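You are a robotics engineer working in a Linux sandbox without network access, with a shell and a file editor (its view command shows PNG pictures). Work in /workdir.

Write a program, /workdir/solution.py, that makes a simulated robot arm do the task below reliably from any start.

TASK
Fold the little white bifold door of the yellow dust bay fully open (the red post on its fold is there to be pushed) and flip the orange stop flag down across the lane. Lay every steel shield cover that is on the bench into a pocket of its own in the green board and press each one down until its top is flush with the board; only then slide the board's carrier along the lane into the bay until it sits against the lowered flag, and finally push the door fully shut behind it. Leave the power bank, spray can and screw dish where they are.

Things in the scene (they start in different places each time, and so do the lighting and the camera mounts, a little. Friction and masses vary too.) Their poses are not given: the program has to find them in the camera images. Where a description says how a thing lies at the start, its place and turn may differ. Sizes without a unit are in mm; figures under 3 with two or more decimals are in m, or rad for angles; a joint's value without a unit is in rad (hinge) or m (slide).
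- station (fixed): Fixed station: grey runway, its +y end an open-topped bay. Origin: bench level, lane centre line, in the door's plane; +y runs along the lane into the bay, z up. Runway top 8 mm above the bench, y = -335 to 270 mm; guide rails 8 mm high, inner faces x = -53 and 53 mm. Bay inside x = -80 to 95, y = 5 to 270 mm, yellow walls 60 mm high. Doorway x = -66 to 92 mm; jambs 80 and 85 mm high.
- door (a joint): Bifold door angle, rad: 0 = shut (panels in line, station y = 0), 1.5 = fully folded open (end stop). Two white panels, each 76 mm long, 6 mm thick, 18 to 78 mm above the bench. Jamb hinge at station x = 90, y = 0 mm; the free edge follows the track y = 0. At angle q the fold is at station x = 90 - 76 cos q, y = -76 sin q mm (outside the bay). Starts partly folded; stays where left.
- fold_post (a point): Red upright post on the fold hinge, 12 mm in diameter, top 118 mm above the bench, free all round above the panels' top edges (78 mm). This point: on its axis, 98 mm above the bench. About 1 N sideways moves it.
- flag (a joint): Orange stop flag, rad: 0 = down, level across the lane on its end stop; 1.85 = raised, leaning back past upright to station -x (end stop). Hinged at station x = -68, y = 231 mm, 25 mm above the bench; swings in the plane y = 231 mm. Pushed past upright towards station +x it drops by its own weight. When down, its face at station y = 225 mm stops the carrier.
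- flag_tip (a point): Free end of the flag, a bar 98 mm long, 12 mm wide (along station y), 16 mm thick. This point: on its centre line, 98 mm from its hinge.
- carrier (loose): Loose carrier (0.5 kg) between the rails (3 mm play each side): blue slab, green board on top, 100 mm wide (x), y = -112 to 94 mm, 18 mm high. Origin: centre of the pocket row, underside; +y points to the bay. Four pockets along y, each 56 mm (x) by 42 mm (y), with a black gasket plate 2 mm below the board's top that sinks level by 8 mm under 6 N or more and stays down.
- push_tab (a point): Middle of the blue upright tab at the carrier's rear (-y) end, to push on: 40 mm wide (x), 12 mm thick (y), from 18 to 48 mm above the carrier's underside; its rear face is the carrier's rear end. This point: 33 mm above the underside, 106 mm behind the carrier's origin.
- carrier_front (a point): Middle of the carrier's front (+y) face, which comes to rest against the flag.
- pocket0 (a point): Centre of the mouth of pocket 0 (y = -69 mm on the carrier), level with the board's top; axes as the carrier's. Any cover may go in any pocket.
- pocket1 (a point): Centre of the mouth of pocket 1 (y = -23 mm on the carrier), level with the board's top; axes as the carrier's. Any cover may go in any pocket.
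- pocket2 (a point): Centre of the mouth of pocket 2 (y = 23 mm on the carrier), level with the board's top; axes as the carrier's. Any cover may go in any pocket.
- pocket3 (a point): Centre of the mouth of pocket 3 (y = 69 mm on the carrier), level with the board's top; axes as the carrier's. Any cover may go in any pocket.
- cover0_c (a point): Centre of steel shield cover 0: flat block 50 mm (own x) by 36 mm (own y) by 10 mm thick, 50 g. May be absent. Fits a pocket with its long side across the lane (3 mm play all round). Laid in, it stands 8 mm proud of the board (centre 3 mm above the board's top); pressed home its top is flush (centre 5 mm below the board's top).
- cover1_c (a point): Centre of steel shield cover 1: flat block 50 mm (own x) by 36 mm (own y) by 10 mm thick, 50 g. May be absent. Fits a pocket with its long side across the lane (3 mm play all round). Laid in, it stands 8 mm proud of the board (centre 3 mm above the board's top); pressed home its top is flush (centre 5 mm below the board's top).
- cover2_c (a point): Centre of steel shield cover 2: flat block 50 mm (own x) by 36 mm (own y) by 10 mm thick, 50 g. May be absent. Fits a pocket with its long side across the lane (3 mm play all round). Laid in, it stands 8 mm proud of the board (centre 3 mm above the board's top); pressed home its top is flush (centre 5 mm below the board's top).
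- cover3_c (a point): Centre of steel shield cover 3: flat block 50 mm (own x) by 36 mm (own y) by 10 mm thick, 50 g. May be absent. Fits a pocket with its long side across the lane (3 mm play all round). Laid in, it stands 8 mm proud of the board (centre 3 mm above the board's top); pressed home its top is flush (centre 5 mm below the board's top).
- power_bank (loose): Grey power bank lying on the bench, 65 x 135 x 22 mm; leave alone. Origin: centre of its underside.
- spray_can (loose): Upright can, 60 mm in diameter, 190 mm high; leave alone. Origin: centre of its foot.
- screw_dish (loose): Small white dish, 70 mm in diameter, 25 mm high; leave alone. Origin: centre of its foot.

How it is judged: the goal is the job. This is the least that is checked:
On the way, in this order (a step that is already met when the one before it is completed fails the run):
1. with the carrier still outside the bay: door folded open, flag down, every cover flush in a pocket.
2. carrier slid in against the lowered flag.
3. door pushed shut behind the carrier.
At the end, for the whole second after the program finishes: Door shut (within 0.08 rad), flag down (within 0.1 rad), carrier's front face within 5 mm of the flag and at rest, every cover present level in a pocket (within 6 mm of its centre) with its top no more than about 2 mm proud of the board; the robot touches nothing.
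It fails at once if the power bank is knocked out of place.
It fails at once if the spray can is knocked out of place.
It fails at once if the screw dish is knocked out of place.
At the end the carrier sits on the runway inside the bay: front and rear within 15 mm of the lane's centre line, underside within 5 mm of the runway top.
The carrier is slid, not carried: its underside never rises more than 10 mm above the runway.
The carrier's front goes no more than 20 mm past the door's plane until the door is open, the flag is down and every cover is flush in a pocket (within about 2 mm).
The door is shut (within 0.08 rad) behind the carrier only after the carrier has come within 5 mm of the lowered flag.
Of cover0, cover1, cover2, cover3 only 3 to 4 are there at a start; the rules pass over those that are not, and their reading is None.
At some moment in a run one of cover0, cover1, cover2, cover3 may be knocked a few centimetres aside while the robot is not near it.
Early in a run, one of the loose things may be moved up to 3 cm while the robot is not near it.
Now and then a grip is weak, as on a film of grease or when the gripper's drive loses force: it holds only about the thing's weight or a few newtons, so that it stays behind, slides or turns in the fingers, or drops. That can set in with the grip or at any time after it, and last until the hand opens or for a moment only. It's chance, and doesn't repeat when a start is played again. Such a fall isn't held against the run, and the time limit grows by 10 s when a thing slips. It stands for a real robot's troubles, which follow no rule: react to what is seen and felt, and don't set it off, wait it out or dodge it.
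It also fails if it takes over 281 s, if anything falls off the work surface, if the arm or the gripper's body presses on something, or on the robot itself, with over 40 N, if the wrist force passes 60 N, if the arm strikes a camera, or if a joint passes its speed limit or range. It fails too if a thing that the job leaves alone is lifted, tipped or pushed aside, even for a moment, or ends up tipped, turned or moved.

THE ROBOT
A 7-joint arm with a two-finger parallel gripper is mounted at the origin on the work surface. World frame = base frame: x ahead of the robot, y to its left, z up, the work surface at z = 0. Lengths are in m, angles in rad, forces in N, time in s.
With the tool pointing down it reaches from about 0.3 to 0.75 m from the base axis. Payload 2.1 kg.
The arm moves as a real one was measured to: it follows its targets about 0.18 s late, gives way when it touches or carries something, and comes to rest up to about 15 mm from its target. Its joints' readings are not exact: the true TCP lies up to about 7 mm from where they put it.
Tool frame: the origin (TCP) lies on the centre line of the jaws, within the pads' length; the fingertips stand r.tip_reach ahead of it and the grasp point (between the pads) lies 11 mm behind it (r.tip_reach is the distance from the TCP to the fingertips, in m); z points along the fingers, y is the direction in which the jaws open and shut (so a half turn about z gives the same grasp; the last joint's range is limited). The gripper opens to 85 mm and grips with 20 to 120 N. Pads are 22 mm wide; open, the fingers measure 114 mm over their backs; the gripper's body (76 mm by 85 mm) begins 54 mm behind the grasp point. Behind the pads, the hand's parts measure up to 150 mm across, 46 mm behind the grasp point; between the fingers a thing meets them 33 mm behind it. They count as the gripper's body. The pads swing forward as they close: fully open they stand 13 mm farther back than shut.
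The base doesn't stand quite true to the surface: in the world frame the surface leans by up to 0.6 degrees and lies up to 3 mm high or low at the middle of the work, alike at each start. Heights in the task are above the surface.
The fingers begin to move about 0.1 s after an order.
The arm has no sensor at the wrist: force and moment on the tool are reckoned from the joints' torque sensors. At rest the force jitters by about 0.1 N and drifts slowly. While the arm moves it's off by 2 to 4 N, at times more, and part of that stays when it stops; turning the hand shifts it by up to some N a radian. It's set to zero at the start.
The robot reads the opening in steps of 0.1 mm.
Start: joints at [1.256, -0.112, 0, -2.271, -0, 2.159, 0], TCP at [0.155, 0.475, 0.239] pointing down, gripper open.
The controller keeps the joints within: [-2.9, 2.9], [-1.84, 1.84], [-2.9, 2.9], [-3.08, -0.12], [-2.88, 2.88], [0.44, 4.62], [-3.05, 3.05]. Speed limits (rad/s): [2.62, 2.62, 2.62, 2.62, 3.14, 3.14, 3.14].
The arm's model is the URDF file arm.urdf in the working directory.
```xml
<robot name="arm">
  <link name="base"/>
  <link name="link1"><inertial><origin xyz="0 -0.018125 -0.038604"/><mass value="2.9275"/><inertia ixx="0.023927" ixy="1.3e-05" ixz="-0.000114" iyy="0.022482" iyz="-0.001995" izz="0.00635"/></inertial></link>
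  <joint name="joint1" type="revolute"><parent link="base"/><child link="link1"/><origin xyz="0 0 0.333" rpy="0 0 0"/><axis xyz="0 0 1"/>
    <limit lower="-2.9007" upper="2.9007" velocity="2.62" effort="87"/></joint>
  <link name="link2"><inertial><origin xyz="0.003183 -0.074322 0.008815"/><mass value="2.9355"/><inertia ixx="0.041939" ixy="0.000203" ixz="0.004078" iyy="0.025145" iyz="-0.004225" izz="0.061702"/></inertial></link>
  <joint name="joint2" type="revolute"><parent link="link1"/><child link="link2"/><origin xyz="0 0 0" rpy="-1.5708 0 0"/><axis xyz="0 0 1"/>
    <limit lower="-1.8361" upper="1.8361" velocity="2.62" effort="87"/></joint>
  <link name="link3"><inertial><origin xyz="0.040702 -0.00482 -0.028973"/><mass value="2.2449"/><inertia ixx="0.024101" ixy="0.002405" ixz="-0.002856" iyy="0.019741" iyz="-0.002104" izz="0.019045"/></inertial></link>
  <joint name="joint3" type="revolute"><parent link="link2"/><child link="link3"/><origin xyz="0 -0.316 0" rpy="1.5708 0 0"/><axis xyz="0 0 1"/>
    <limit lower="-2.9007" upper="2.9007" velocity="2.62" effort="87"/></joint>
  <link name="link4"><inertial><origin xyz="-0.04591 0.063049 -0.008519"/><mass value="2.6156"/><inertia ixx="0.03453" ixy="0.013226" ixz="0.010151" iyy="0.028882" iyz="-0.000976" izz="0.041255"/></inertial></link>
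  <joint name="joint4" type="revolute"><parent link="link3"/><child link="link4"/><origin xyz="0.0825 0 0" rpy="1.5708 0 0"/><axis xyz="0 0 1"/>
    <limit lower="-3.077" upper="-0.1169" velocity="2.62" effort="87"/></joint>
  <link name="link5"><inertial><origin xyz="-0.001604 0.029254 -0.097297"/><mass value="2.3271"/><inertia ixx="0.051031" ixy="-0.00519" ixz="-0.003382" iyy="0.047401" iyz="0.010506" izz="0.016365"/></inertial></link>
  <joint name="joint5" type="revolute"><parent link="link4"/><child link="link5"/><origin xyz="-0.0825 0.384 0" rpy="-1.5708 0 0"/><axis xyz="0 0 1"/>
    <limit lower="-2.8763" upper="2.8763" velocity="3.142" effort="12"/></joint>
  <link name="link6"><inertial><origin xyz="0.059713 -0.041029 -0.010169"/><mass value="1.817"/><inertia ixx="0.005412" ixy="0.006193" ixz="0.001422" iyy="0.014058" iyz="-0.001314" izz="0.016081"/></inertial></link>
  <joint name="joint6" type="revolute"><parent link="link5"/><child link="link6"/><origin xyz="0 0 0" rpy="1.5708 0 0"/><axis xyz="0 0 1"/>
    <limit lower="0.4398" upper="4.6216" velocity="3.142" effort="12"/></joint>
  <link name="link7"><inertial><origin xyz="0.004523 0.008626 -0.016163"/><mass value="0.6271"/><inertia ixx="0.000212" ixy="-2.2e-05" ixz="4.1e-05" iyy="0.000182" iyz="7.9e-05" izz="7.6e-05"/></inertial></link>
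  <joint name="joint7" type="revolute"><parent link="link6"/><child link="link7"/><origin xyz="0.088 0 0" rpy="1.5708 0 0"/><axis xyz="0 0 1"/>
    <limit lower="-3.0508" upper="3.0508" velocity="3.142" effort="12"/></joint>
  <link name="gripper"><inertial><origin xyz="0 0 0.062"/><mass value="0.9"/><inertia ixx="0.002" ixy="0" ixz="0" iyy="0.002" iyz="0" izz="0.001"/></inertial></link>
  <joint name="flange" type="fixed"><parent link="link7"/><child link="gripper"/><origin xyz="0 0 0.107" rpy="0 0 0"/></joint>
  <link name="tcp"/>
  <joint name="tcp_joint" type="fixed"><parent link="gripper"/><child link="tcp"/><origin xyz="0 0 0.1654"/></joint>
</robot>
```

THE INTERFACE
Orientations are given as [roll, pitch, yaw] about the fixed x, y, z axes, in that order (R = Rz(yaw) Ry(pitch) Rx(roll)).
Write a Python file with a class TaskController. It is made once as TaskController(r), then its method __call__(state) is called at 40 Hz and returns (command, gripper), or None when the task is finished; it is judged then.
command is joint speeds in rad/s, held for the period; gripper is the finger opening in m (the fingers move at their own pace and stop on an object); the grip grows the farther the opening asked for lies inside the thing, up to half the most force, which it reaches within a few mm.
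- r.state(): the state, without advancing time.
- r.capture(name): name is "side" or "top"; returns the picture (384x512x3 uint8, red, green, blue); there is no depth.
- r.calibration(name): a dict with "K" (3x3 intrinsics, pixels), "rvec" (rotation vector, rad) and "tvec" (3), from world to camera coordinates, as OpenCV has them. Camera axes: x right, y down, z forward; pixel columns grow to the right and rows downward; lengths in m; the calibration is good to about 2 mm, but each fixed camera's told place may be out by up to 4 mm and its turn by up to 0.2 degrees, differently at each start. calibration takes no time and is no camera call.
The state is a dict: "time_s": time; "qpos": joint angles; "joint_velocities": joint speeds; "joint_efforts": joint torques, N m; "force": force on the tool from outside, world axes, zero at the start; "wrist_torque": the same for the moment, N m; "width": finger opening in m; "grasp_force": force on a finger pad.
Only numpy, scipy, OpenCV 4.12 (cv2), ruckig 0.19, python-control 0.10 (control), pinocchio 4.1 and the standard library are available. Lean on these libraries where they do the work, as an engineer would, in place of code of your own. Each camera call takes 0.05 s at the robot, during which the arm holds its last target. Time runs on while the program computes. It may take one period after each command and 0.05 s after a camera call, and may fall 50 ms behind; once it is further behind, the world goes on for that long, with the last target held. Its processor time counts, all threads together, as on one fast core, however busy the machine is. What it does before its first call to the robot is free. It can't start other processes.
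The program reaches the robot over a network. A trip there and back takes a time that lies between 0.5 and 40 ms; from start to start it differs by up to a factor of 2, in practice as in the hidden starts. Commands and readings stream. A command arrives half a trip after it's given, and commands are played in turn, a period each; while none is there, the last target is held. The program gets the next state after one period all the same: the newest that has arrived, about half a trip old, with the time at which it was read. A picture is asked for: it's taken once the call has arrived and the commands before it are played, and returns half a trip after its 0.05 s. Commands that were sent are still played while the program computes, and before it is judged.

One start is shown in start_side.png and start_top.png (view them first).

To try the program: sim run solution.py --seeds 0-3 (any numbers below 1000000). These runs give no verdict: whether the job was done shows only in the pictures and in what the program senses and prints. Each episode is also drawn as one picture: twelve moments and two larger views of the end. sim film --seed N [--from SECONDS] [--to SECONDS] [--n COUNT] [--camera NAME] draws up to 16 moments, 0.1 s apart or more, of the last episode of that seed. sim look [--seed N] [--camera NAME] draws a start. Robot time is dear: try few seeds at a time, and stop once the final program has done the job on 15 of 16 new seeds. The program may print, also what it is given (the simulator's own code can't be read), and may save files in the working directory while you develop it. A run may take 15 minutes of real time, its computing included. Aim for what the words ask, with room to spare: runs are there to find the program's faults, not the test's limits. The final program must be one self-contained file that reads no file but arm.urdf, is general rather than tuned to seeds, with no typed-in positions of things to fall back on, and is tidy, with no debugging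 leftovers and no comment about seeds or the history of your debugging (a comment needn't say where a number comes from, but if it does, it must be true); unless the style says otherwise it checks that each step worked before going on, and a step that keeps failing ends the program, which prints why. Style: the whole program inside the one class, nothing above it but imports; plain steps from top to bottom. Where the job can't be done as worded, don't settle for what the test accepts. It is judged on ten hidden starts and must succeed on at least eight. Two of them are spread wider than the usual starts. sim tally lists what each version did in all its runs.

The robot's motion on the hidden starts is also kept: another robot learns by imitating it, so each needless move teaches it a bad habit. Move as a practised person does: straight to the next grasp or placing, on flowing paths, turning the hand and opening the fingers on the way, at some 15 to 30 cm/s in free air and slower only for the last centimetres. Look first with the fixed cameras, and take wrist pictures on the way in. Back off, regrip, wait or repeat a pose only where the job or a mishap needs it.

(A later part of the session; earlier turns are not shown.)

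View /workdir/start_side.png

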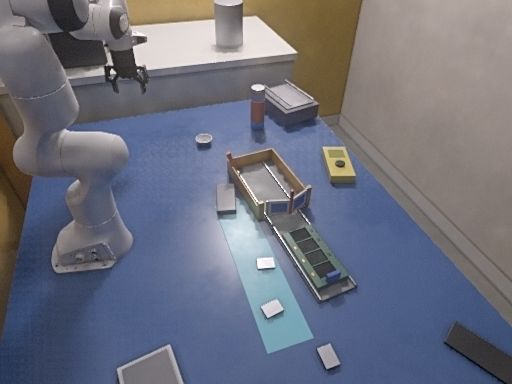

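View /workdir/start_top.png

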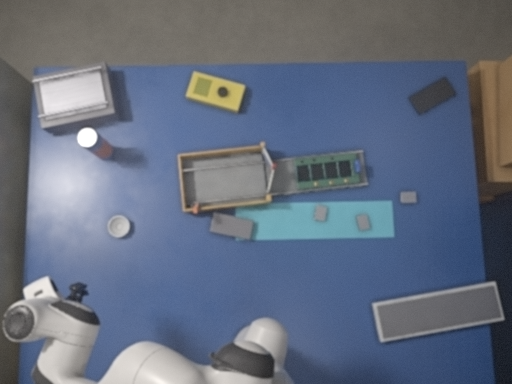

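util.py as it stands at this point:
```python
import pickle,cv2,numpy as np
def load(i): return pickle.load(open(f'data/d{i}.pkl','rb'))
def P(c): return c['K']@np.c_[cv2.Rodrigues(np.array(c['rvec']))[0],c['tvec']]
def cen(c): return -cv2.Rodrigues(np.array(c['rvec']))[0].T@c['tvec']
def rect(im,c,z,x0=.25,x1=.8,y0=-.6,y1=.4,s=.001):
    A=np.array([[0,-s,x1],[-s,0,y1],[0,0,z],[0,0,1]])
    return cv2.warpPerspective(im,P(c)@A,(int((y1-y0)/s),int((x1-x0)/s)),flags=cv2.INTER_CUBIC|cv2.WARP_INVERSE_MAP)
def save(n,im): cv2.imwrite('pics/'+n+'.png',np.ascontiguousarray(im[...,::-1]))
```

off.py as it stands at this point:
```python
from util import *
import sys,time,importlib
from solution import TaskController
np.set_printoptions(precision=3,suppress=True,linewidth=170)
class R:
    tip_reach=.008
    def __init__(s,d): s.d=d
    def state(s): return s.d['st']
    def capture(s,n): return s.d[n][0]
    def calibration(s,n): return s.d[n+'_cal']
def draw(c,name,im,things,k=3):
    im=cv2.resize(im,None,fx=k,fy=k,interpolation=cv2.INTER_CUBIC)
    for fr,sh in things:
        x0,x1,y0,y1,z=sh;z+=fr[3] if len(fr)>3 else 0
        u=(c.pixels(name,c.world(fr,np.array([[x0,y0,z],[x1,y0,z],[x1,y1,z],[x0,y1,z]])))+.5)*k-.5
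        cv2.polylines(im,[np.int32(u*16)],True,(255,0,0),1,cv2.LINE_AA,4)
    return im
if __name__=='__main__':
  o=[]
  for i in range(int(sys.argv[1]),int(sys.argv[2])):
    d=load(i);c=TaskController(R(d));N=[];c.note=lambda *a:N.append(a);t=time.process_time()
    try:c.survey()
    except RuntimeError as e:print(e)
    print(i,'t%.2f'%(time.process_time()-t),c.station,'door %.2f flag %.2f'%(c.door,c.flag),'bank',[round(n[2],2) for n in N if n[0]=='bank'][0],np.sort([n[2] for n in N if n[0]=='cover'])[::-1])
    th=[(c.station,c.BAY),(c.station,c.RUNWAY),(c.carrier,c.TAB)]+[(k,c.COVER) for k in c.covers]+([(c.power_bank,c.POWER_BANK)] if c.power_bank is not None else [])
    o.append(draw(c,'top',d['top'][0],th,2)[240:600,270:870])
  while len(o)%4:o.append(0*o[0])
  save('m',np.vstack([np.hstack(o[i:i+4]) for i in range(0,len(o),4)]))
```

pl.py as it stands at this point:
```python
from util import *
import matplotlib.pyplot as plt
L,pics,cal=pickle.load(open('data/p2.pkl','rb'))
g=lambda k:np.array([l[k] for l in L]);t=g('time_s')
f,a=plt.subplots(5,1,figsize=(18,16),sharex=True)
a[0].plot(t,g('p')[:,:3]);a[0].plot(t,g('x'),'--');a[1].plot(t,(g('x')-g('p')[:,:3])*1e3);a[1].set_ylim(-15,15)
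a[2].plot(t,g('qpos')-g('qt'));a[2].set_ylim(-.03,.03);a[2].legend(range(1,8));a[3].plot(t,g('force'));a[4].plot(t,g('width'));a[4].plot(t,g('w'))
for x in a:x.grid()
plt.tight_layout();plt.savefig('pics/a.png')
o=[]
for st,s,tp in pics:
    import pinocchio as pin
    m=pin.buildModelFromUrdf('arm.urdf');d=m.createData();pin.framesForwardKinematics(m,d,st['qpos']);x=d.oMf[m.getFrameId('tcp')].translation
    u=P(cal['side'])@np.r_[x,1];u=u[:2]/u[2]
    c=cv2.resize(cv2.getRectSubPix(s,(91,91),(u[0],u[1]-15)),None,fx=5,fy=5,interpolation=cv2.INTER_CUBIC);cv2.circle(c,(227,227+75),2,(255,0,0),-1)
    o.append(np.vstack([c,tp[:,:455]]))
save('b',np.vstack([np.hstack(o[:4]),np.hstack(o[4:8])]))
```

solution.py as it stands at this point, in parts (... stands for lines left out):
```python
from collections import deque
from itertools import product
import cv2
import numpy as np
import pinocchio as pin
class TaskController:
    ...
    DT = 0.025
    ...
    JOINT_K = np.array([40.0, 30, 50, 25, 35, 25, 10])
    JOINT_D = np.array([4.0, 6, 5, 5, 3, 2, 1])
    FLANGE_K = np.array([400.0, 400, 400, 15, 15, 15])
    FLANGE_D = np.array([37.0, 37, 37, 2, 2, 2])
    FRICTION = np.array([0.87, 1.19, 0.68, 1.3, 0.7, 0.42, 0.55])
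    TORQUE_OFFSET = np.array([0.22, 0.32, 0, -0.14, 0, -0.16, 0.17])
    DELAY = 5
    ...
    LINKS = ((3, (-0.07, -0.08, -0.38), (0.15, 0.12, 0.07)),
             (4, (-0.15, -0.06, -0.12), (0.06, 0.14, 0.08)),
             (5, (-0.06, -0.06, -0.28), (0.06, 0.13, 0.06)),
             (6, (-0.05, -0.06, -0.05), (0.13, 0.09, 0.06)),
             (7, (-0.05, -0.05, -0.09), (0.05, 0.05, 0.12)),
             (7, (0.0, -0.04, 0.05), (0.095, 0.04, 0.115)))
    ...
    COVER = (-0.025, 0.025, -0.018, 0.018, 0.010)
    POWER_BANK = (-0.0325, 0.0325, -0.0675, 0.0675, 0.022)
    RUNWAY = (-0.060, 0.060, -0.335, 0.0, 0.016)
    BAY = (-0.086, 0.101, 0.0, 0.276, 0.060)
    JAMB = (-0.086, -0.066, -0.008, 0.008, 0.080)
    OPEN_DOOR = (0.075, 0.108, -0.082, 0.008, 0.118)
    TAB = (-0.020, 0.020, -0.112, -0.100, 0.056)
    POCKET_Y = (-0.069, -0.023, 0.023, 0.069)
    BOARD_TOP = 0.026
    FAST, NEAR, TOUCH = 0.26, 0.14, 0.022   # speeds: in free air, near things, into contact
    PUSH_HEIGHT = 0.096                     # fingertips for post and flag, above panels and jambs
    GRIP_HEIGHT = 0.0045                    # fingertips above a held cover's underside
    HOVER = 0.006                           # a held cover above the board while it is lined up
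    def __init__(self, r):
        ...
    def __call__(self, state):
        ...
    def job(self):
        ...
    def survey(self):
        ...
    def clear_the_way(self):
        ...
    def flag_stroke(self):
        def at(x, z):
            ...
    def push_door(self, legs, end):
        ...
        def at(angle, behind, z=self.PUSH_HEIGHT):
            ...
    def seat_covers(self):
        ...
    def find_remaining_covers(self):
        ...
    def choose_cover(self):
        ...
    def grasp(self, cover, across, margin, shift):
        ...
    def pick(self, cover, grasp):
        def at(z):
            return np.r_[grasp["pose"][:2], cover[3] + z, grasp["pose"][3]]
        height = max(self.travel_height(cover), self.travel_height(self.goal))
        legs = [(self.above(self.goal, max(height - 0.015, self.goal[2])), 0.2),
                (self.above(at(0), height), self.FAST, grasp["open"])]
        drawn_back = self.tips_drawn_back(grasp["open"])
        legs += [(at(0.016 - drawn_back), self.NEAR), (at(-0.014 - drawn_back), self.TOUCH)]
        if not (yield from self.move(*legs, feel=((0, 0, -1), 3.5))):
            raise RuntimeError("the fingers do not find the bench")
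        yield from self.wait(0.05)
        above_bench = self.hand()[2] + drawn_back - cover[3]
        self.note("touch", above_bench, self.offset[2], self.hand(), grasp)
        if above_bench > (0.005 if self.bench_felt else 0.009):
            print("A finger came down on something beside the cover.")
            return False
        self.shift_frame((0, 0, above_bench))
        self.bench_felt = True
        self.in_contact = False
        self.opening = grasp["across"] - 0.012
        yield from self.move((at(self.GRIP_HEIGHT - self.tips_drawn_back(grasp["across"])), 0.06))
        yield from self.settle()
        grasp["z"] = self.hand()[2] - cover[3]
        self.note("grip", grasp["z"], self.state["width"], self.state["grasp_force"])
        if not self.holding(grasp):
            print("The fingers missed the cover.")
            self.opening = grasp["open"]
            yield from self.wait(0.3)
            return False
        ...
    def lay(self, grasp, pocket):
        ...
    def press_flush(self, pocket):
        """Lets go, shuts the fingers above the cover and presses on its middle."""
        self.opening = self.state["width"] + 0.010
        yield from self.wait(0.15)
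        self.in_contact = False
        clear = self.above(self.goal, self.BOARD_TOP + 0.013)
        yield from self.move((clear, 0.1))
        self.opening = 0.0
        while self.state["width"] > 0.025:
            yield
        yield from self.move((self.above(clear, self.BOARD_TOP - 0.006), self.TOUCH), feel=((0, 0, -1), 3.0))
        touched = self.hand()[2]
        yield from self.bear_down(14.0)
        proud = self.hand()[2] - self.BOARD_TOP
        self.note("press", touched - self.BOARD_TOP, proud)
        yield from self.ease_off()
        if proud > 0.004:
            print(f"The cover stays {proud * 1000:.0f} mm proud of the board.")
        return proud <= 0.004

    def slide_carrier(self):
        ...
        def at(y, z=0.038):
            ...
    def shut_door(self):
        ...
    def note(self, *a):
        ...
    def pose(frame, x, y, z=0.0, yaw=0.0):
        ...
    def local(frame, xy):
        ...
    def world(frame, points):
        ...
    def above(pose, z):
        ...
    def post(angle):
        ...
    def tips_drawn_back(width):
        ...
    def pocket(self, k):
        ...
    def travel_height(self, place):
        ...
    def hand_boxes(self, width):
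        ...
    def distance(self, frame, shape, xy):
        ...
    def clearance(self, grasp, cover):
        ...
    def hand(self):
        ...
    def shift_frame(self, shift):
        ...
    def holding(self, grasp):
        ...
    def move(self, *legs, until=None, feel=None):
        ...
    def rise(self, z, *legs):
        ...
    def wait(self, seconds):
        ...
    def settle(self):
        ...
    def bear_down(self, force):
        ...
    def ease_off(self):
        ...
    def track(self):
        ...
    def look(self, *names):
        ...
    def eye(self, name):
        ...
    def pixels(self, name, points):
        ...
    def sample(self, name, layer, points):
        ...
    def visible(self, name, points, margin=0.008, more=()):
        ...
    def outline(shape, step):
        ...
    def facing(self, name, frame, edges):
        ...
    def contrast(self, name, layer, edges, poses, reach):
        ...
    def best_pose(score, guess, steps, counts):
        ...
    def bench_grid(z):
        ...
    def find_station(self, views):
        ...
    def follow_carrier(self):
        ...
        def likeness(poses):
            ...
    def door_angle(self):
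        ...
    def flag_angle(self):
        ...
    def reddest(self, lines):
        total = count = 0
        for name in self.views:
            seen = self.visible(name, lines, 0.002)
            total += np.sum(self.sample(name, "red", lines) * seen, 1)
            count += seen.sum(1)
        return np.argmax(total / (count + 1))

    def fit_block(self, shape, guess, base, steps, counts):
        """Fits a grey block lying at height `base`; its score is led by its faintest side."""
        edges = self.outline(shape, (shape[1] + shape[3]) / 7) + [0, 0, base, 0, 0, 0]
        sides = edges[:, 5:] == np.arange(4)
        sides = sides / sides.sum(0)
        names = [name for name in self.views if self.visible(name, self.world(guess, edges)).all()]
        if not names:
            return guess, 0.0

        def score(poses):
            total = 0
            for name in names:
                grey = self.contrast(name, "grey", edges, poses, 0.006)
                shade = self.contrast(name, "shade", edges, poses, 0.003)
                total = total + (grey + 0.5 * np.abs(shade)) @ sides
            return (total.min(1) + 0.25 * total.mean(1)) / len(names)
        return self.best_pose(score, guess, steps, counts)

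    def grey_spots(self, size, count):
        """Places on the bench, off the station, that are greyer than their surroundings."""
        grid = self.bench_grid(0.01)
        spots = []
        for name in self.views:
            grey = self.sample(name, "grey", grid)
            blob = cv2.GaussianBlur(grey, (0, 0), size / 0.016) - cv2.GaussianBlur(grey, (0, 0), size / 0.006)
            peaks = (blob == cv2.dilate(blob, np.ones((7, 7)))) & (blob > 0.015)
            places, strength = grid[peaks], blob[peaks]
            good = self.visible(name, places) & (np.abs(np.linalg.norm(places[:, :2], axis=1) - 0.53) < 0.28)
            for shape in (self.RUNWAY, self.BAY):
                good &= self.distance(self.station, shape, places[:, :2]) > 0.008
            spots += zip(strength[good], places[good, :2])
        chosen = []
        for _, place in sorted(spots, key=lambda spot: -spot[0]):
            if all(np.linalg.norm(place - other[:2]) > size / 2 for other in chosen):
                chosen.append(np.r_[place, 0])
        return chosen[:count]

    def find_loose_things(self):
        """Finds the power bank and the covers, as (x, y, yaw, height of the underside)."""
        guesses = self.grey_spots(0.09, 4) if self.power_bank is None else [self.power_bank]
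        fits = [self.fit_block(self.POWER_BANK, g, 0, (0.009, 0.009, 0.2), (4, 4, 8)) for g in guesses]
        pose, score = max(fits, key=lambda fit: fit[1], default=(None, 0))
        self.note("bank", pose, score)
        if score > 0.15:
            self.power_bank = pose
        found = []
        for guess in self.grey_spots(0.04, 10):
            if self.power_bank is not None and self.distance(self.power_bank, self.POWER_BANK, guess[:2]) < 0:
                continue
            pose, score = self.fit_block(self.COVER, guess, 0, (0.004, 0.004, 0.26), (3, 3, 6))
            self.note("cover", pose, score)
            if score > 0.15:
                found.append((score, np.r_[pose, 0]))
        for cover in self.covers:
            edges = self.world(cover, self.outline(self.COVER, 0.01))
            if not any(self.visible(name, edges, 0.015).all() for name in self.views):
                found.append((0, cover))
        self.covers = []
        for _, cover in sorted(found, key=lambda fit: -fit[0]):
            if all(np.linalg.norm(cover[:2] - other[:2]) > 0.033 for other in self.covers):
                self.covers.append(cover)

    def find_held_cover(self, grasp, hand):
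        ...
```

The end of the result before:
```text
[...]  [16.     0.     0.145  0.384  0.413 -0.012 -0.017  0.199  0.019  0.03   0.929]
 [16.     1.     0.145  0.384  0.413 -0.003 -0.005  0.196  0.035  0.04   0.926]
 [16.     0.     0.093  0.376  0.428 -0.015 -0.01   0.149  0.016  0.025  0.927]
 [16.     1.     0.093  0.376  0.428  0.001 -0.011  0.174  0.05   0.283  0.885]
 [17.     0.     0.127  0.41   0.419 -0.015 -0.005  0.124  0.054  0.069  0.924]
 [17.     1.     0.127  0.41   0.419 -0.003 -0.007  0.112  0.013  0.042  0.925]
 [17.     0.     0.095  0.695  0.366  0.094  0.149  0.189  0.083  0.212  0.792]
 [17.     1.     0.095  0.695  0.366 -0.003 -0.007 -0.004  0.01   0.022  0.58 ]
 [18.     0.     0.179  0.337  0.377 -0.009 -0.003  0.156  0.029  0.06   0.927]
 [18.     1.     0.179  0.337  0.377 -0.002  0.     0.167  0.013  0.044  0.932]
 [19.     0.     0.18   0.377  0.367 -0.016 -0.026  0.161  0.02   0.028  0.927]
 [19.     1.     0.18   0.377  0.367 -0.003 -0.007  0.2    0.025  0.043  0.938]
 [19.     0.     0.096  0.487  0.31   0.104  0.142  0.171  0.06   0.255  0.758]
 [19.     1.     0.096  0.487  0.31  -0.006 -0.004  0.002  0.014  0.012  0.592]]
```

```bash
cd /workdir; python - <<'E'
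s=open('solution.py').read()
a=s.index('    def fit_block');b=s.index('    def grey_spots')
s=s[:a]+'''    def fit_block(self, shape, guess, base, steps, counts):
        """Fits a grey block lying at height `base`. Scores its faintest side, less any unevenness of its top."""
        edges = self.outline(shape, (shape[1] + shape[3]) / 7) + [0, 0, base, 0, 0, 0]
        sides = edges[:, 5:] == np.arange(4)
        sides = sides / sides.sum(0)
        names = [name for name in self.views if self.visible(name, self.world(guess, edges)).all()]
        if not names:
            return guess, 0.0

        def strength(poses):
            return np.mean([self.contrast(name, "grey", edges, poses, 0.006)
                            + 0.5 * np.abs(self.contrast(name, "shade", edges, poses, 0.003))
                            for name in names], 0) @ sides
        pose, _ = self.best_pose(lambda p: np.sort(strength(p)) @ [1, 0.1, 0.1, 0.1], guess, steps, counts)
        top = self.world(pose, np.array([edges[:, :3] * [k, k, 1] for k in (0.3, 0.6)]))
        return pose, strength(pose[None]).min() - np.mean([self.sample(name, "shade", top).std() for name in names])

'''+s[b:]
s=s.replace('if score > 0.15:','if score > 0.07:')
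open('solution.py','w').write(s)
E
cat > wrap.py <<'E'

import pickle,time
np.set_printoptions(precision=4,suppress=True,linewidth=200)
Base=TaskController
class Rec:
    def __init__(s,r,pics): s.r=r;s.pics=pics;s.tip_reach=r.tip_reach
    def state(s): return s.r.state()
    def calibration(s,n): return s.r.calibration(n)
    def capture(s,n):
        im=s.r.capture(n);s.pics.append((n,im,s.r.state()));return im
class TaskController(Base):
    def __init__(s,r):
        s.L=[];s.pics=[];s.N=[];s.H=[];Base.__init__(s,Rec(r,s.pics));s.cal={n:r.calibration(n) for n in('top','side')}
    def note(s,*a):
        s.N.append((s.state['time_s'],)+a)
    def find_held_cover(s,g,h):
        p=Base.find_held_cover(s,g,h)
        s.H.append(dict(pic=len(s.pics)-1,grasp=dict(g),hand=h,carrier=s.carrier,filled=list(s.filled),offset=s.offset.copy(),t=s.state['time_s'],seen=p));return p
    def door_angle(s):
        a=Base.door_angle(s);s.note('door',a,Base.flag_angle(s));return a
    def __call__(s,st):
        try:o=Base.__call__(s,st)
        except Exception:
            import traceback;print(traceback.format_exc());o=None
        s.L.append(dict(st,goal=s.goal.copy(),hand=s.hand(),load=s.load,ic=s.in_contact,trim=s.trim,cmd=o[0] if o else np.zeros(7),op=s.opening,off=s.offset.copy()))
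        if o is None:
            n='data/r%d.pkl'%time.time_ns();pickle.dump(dict(L=s.L,pics=s.pics,N=s.N,H=s.H,cal=s.cal,cams=s.cameras,station=s.station,filled=s.filled,carrier=s.carrier),open(n,'wb'));print(n)
        return o
E
cat > go.sh <<'E'
cat solution.py wrap.py $2 > dev.py; sim run dev.py --seeds $1 | tee run.log | grep -v 'data/r'
python - <<'P'
import re,os
for s,n in re.findall(r'seed (\d+):.*?(data/r\d+.pkl)',open('run.log').read(),re.S): os.rename(n,'data/run%s.pkl'%s)
P
E
cat > show.py <<'E'
from util import *
import sys,matplotlib.pyplot as plt
np.set_printoptions(precision=1,suppress=True,linewidth=200)
D=pickle.load(open(f'data/run{sys.argv[1]}.pkl','rb'))
def f(x):
    if isinstance(x,dict):return ' '.join(k+'='+f(v) for k,v in x.items() if k!='pose')
    if isinstance(x,np.ndarray):return str(x*1e3)
    return '%.4f'%x if isinstance(x,float|np.floating) else str(x)
for n in D['N']:
    if n[1]!='cover' or n[3]>.04:print('%.1f'%n[0],*map(f,n[1:]))
L=D['L'];g=lambda k:np.array([l[k] for l in L]);t=g('time_s')
fg,a=plt.subplots(6,1,figsize=(20,16),sharex=True)
G=g('goal');H=g('hand');Gd=np.r_[G[:1].repeat(6,0),G[:-6]]
a[0].plot(t,H[:,:3]);a[1].plot(t,(H-Gd)*1e3*[1,1,1,.1]);a[1].set_ylim(-10,10);a[1].plot(t,g('ic')*9.,'k')
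a[2].plot(t,H[:,2]*1e3);a[2].plot(t,G[:,2]*1e3);a[2].plot(t,g('width')*1e3);a[2].set_ylim(-10,80)
a[3].plot(t,g('force'));a[3].plot(t,g('load'),'k');a[4].plot(t,g('cmd'));a[5].plot(t,g('trim'))
if len(sys.argv)>2:a[0].set_xlim(float(sys.argv[2]),float(sys.argv[3]))
for x in a:x.grid()
plt.tight_layout();plt.savefig('pics/a.png')
E
python off.py 0 20; bash go.sh 0; python show.py 0
```

View /workdir/pics/a.png

```text
0 t0.72 [ 0.548  0.102 -0.105] door 0.43 flag 1.85 bank 0.25 [ 0.388  0.274  0.23   0.228  0.048 -0.002 -0.064]
5 covers seen, not 3 or 4
1 t0.72 [0.552 0.089 0.08 ] door 0.27 flag 1.85 bank 0.25 [ 0.545  0.51   0.223  0.195  0.105 -0.022 -0.054 -0.069]
2 t0.67 [ 0.614 -0.04  -0.091] door 0.27 flag 1.90 bank 0.22 [ 0.319  0.295  0.261  0.231 -0.033 -0.04  -0.076 -0.097]
3 t0.61 [0.591 0.08  0.009] door 0.23 flag 1.85 bank 0.33 [ 0.392  0.381  0.327  0.323 -0.02  -0.02  -0.03  -0.092]
4 t0.70 [ 0.579  0.105 -0.093] door 0.31 flag 1.85 bank 0.24 [ 0.425  0.22   0.218  0.078 -0.069 -0.074]
5 covers seen, not 3 or 4
5 t0.77 [ 0.564 -0.005 -0.055] door 0.49 flag 1.90 bank 0.24 [ 0.413  0.208  0.175  0.162  0.089 -0.032 -0.157]
6 t0.67 [ 0.499  0.083 -0.028] door 0.25 flag 1.85 bank 0.34 [ 0.471  0.233  0.225  0.072  0.072 -0.074 -0.147]
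7 t0.63 [ 0.564  0.151 -0.062] door 0.42 flag 1.85 bank 0.27 [ 0.28   0.274  0.272  0.19   0.036 -0.119]
8 t0.75 [0.542 0.012 0.048] door 0.41 flag 1.90 bank 0.2 [ 0.252  0.246  0.214  0.213 -0.002 -0.16  -0.174 -0.198]
9 t0.73 [ 0.594 -0.041  0.045] door 0.51 flag 1.90 bank 0.25 [ 0.432  0.287  0.226  0.217  0.052 -0.047 -0.066 -0.171]
5 covers seen, not 3 or 4
10 t0.76 [ 0.605 -0.083 -0.081] door 0.33 flag 1.85 bank 0.19 [ 0.296  0.224  0.163  0.156  0.126  0.009 -0.087 -0.112 -0.178]
11 t0.71 [ 0.609  0.093 -0.105] door 0.27 flag 1.85 bank 0.22 [ 0.476  0.233  0.217  0.208 -0.077 -0.159]
12 t0.68 [ 0.602  0.077 -0.073] door 0.33 flag 1.90 bank 0.3 [ 0.487  0.295  0.209 -0.009 -0.078 -0.088]
13 t0.65 [ 0.593  0.173 -0.057] door 0.51 flag 1.90 bank 0.19 [ 0.544  0.419  0.374  0.301 -0.027 -0.065 -0.178 -0.211]
14 t0.64 [0.587 0.138 0.064] door 0.27 flag 1.85 bank 0.3 [ 0.425  0.421  0.295  0.247  0.039 -0.036 -0.045 -0.151]
15 t0.68 [ 0.581  0.029 -0.101] door 0.29 flag 1.90 bank 0.28 [ 0.349  0.309  0.283  0.283  0.05  -0.081 -0.155]
5 covers seen, not 3 or 4
16 t0.73 [ 0.518  0.095 -0.039] door 0.41 flag 1.90 bank 0.31 [ 0.359  0.285  0.274  0.239  0.072  0.044 -0.098]
17 t0.77 [ 0.595  0.018 -0.036] door 0.34 flag 1.90 bank 0.11 [ 0.429  0.238  0.19   0.183  0.032 -0.038 -0.063 -0.091 -0.13  -0.152]
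5 covers seen, not 3 or 4
18 t0.76 [ 0.618  0.013 -0.092] door 0.41 flag 1.85 bank 0.32 [ 0.466  0.407  0.239  0.217  0.083 -0.045 -0.065 -0.146]
19 t0.71 [ 0.464 -0.038 -0.092] door 0.33 flag 1.90 bank 0.31 [ 0.394  0.321  0.287  0.105  0.003 -0.045 -0.059 -0.063 -0.17 ]
seed 0: stopped at 281.01 s: out of time (281.01 s, 0.55 s of it while the program computed)
  peaks (forces smoothed over 0.04 s; joint_speed as a share of its limit): {'wrist_N': 20.43, 'joint_speed': 0.45}
  printed:
    The cover stands on the pocket's rim.
    The cover stands on the pocket's rim.
    The cover stands on the pocket's rim.
    The cover stands on the pocket's rim.
    The cover stays 5 mm proud of the board.
    The cover stands on the pocket's rim.
    The cover stands on the pocket's rim.
    The cover stands on the pocket's rim.
    The cover stands on the pocket's rim.
seed 0 drawn, picture: /workdir/pics/film_24_0.png
1 run
Traceback (most recent call last):
  File "/workdir/show.py", line 4, in <module>
    D=pickle.load(open(f'data/run{sys.argv[1]}.pkl','rb'))
                  ~~~~^^^^^^^^^^^^^^^^^^^^^^^^^^^^^^^^^^^
FileNotFoundError: [Errno 2] No such file or directory: 'data/run0.pkl'
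```

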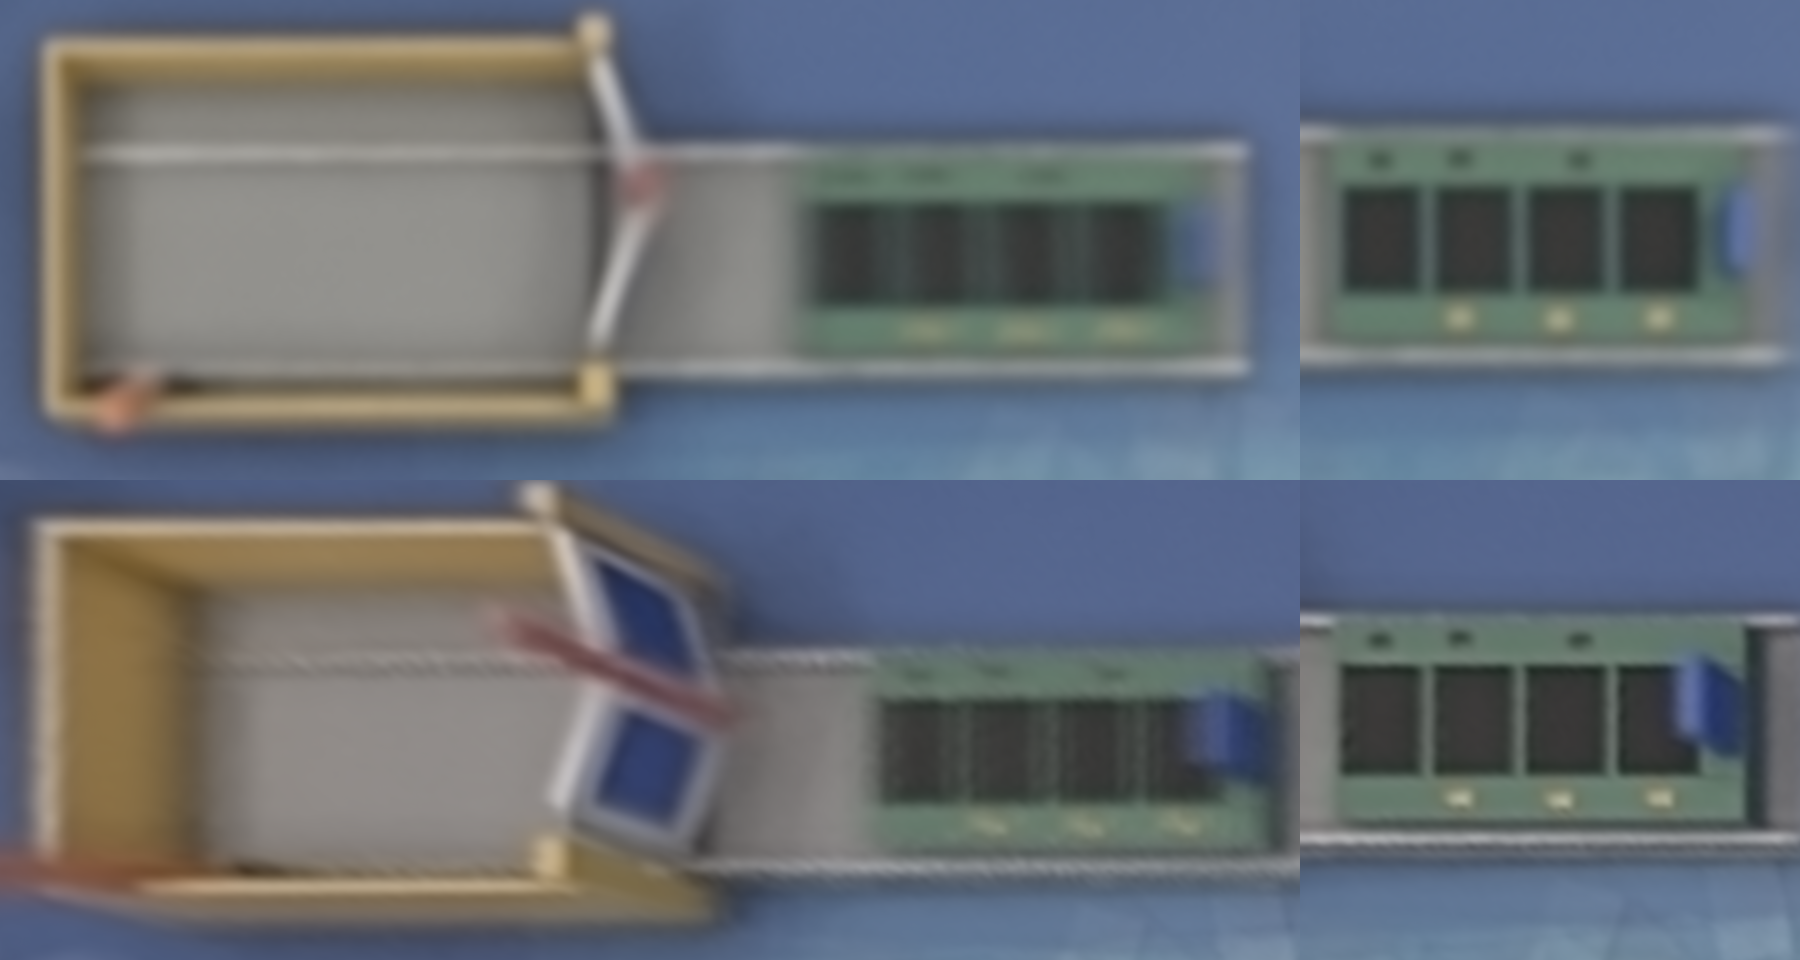

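```bash
cd /workdir; sim film --seed 0 --from 2 --to 47 --n 16
```

View /workdir/pics/film_24_0.png

```text
picture: /workdir/pics/part_0_0.png
```

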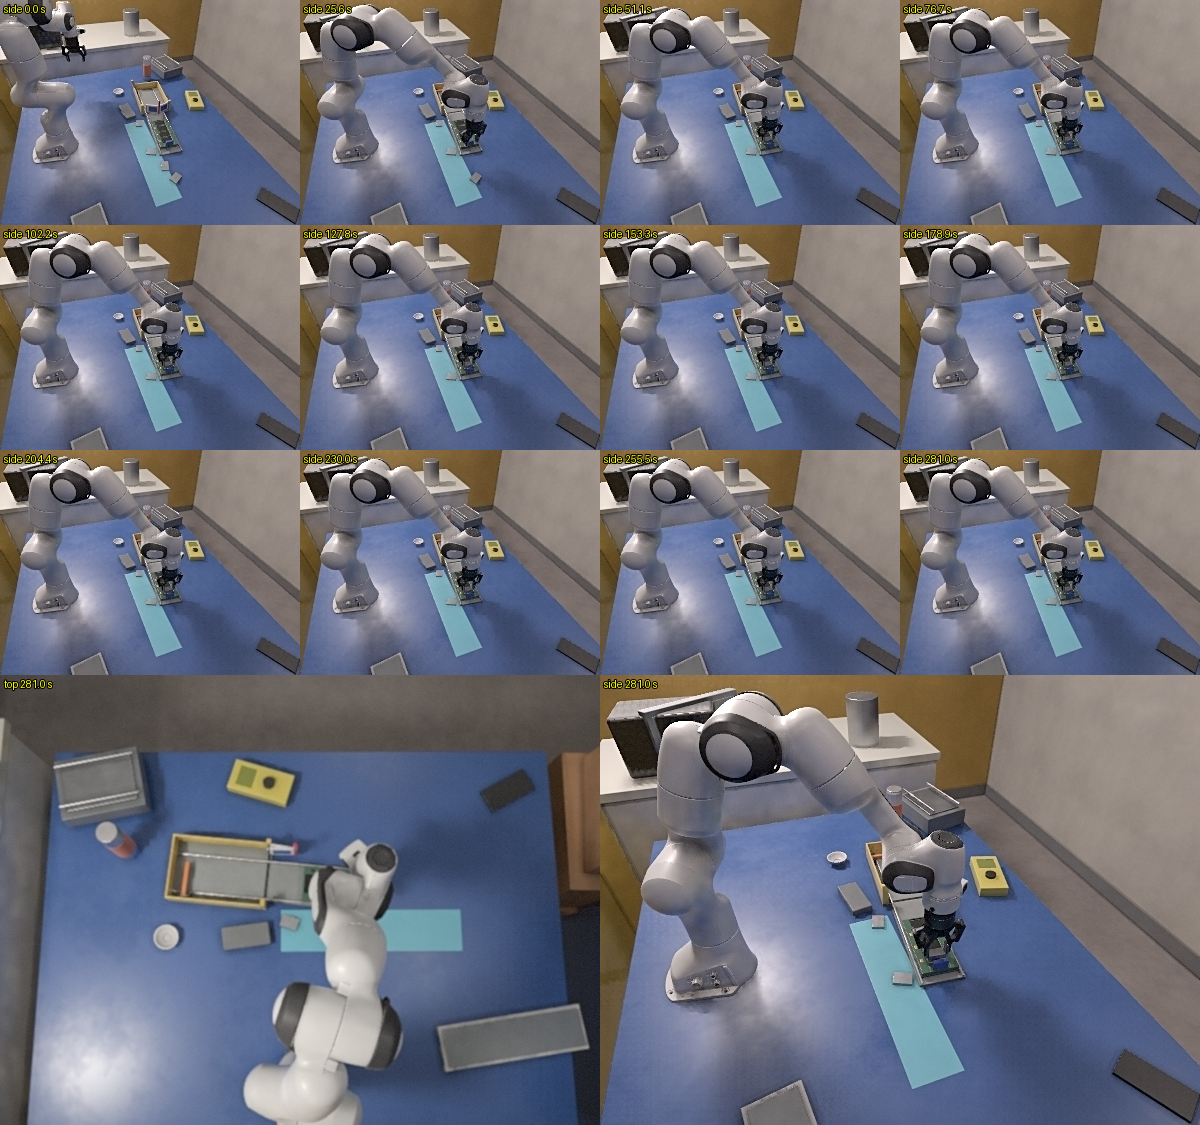

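```bash
cd /workdir; python - <<'E'
s=open('solution.py').read()
s=s.replace('''        while self.state["width"] > 0.025:
            yield
''','''        yield from self.wait(0.3)
''')
open('solution.py','w').write(s)
s=open('wrap.py').read()
s=s.replace("        s.L.append(","        if st['time_s']>s.CAP:o=None\n        s.L.append(").replace("class TaskController(Base):\n","class TaskController(Base):\n    CAP=110\n")
open('wrap.py','w').write(s)
E
echo "TaskController.CAP=20" > cap.py
cat > held.py <<'E'
from off import *
def rebuild(D,h):
    n,im,st=D['pics'][h['pic']]
    c=TaskController(R({'st':st,'side':[im],'side_cal':D['cal']['side'],'top_cal':D['cal']['top']}))
    c.cameras=D['cams'];c.offset=h['offset'];c.station=D['station'];c.carrier=h['carrier'];c.filled=h['filled'];c.look('side');return c,im
if __name__=='__main__':
  o=[]
  for s in sys.argv[1:]:
    D=pickle.load(open(f'data/run{s}.pkl','rb'))
    for h in D['H']:
        c,im=rebuild(D,h);N=[];c.note=lambda *a:N.append(a);p=c.find_held_cover(h['grasp'],h['hand']);print(s,'%.1f'%h['t'],h['grasp']['across'],(p-h['seen'])*1e3,N)
        g,p,e=c.held;k=8;u0=np.int32(c.pixels('side',np.r_[g[:2],.04]))-20
        a=cv2.resize(im[u0[1]:u0[1]+40,u0[0]:u0[0]+40],None,fx=k,fy=k,interpolation=cv2.INTER_CUBIC);a=(255*(a/255)**.75).astype('u1');b=a.copy()
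        for u in (c.pixels('side',c.world(p,e))-u0+.5)*k:cv2.circle(b,np.int32(u),1,(255,0,0),-1)
        for j in range(4):
            for u in (c.pixels('side',c.world(c.pocket(j),c.outline((-.028,.028,-.021,.021,.026),.008)))-u0+.5)*k:cv2.circle(b,np.int32(u),1,(255,255,0),-1)
        cv2.putText(a,'%s %.1f'%(s,h['t']),(3,15),0,.5,(255,255,0));o.append(np.hstack([a,b]))
  while len(o)%3:o.append(0*o[0])
  save('b',np.vstack([np.hstack(o[i:i+3]) for i in range(0,len(o),3)]))
E
bash go.sh 0 cap.py; python show.py 0; python held.py 0
```

View /workdir/pics/a.png

View /workdir/pics/b.png

```text
seed 0: ran (21.35 s, 0.53 s of it while the program computed)
  peaks (forces smoothed over 0.04 s; joint_speed as a share of its limit): {'wrist_N': 13.52, 'joint_speed': 0.45}
  printed:
    The cover stands on the pocket's rim.
    The cover stands on the pocket's rim.
    The cover stands on the pocket's rim.
seed 0 drawn, picture: /workdir/pics/film_25_0.png
1 run
0.1 bank [384.3 158.6 137.5] 0.2454
0.1 cover [ 473.  -367.5  536.2] 0.3884
0.1 cover [ 423.    36.8 1267.5] 0.2241
0.1 cover [ 451.2 -292.5 1267.5] 0.2739
0.1 cover [387.2 399.    0. ] 0.0498
0.1 cover [ 419.  -190.  -422.5] 0.2305
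0.1 door 0.4300 1.8500
6.8 door 1.4900 0.0500
6.8 carrier 900 0.9929 0.9929 [0. 0. 0.]
6.8 bank [384.7 159.2 137.5] 0.2158
6.8 cover [ 472.8 -367.5  552.5] 0.3898
6.8 cover [ 450.8 -292.7 1283.8] 0.2800
6.8 cover [ 423.5   36.8 1267.5] 0.2421
6.8 cover [386.8 399.  -16.2] 0.0469
6.8 cover [ 418.3 -189.2 -390. ] 0.2234
10.1 touch -0.0022 0.0000 [ 451.4 -292.2  -11.3 -287. ] across=0.0500 turn=1.5708 shift=0 open=0.0740 z=-0.0019
10.8 grip -0.0019 0.0482 64.9485
13.2 carrier 127 0.8451 0.8467 [-0.8 -0.1  6.3]
13.2 held [2.6 5.  0. ] 50.0544 12
13.2 aim 0 [-2.7 -4.   0.   0.9] [ 520.3 -155.9   29.7 1472.2]
14.5 lay [-0.6 -0.6 -0.4 -1.7] [-0.3 -0.7 -0.6 -1.3]
15.4 carrier 108 0.8784 0.8946 [-2.1 -0.4  7.5]
15.4 held [3.6 5.4 0. ] 52.9566 10
15.4 aim 0 [-1.4  0.2  0.   0.8] [ 517.9 -160.5   27.7 1472.3]
16.5 lay [-0.4  0.3 -0.3 -0.6] [ 0.5  0.1 -0.5 -0.5]
17.3 carrier 109 0.8655 0.8768 [-2.2 -0.4 17.5]
17.3 held [3.5 4.1 0. ] 43.5488 12
17.3 aim 0 [-0.4  1.3  0.   0.4] [ 517.  -160.2   27.7 1472.7]
18.4 lay [-0.6 -0.1 -0.4  1.1] [ 0.5 -0.4 -0.5  0.9]
19.2 carrier 117 0.8456 0.8668 [-1.8 -0.6  5. ]
19.2 held [2.7 4.1 0. ] 35.9324 12
19.2 aim 0 [-1.  -0.4  0.   4. ] [ 516.9 -159.3   27.6 1474.1]
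0 13.2 0.05 [0. 0. 0.] [('held', array([0.003, 0.005, 0.   ]), np.float32(50.05443), 12)]
0 15.4 0.05 [0. 0. 0.] [('held', array([0.004, 0.005, 0.   ]), np.float32(52.956554), 10)]
0 17.3 0.05 [0. 0. 0.] [('held', array([0.004, 0.004, 0.   ]), np.float32(43.54881), 12)]
0 19.2 0.05 [0. 0. 0.] [('held', array([0.003, 0.004, 0.   ]), np.float32(35.9324), 12)]
```

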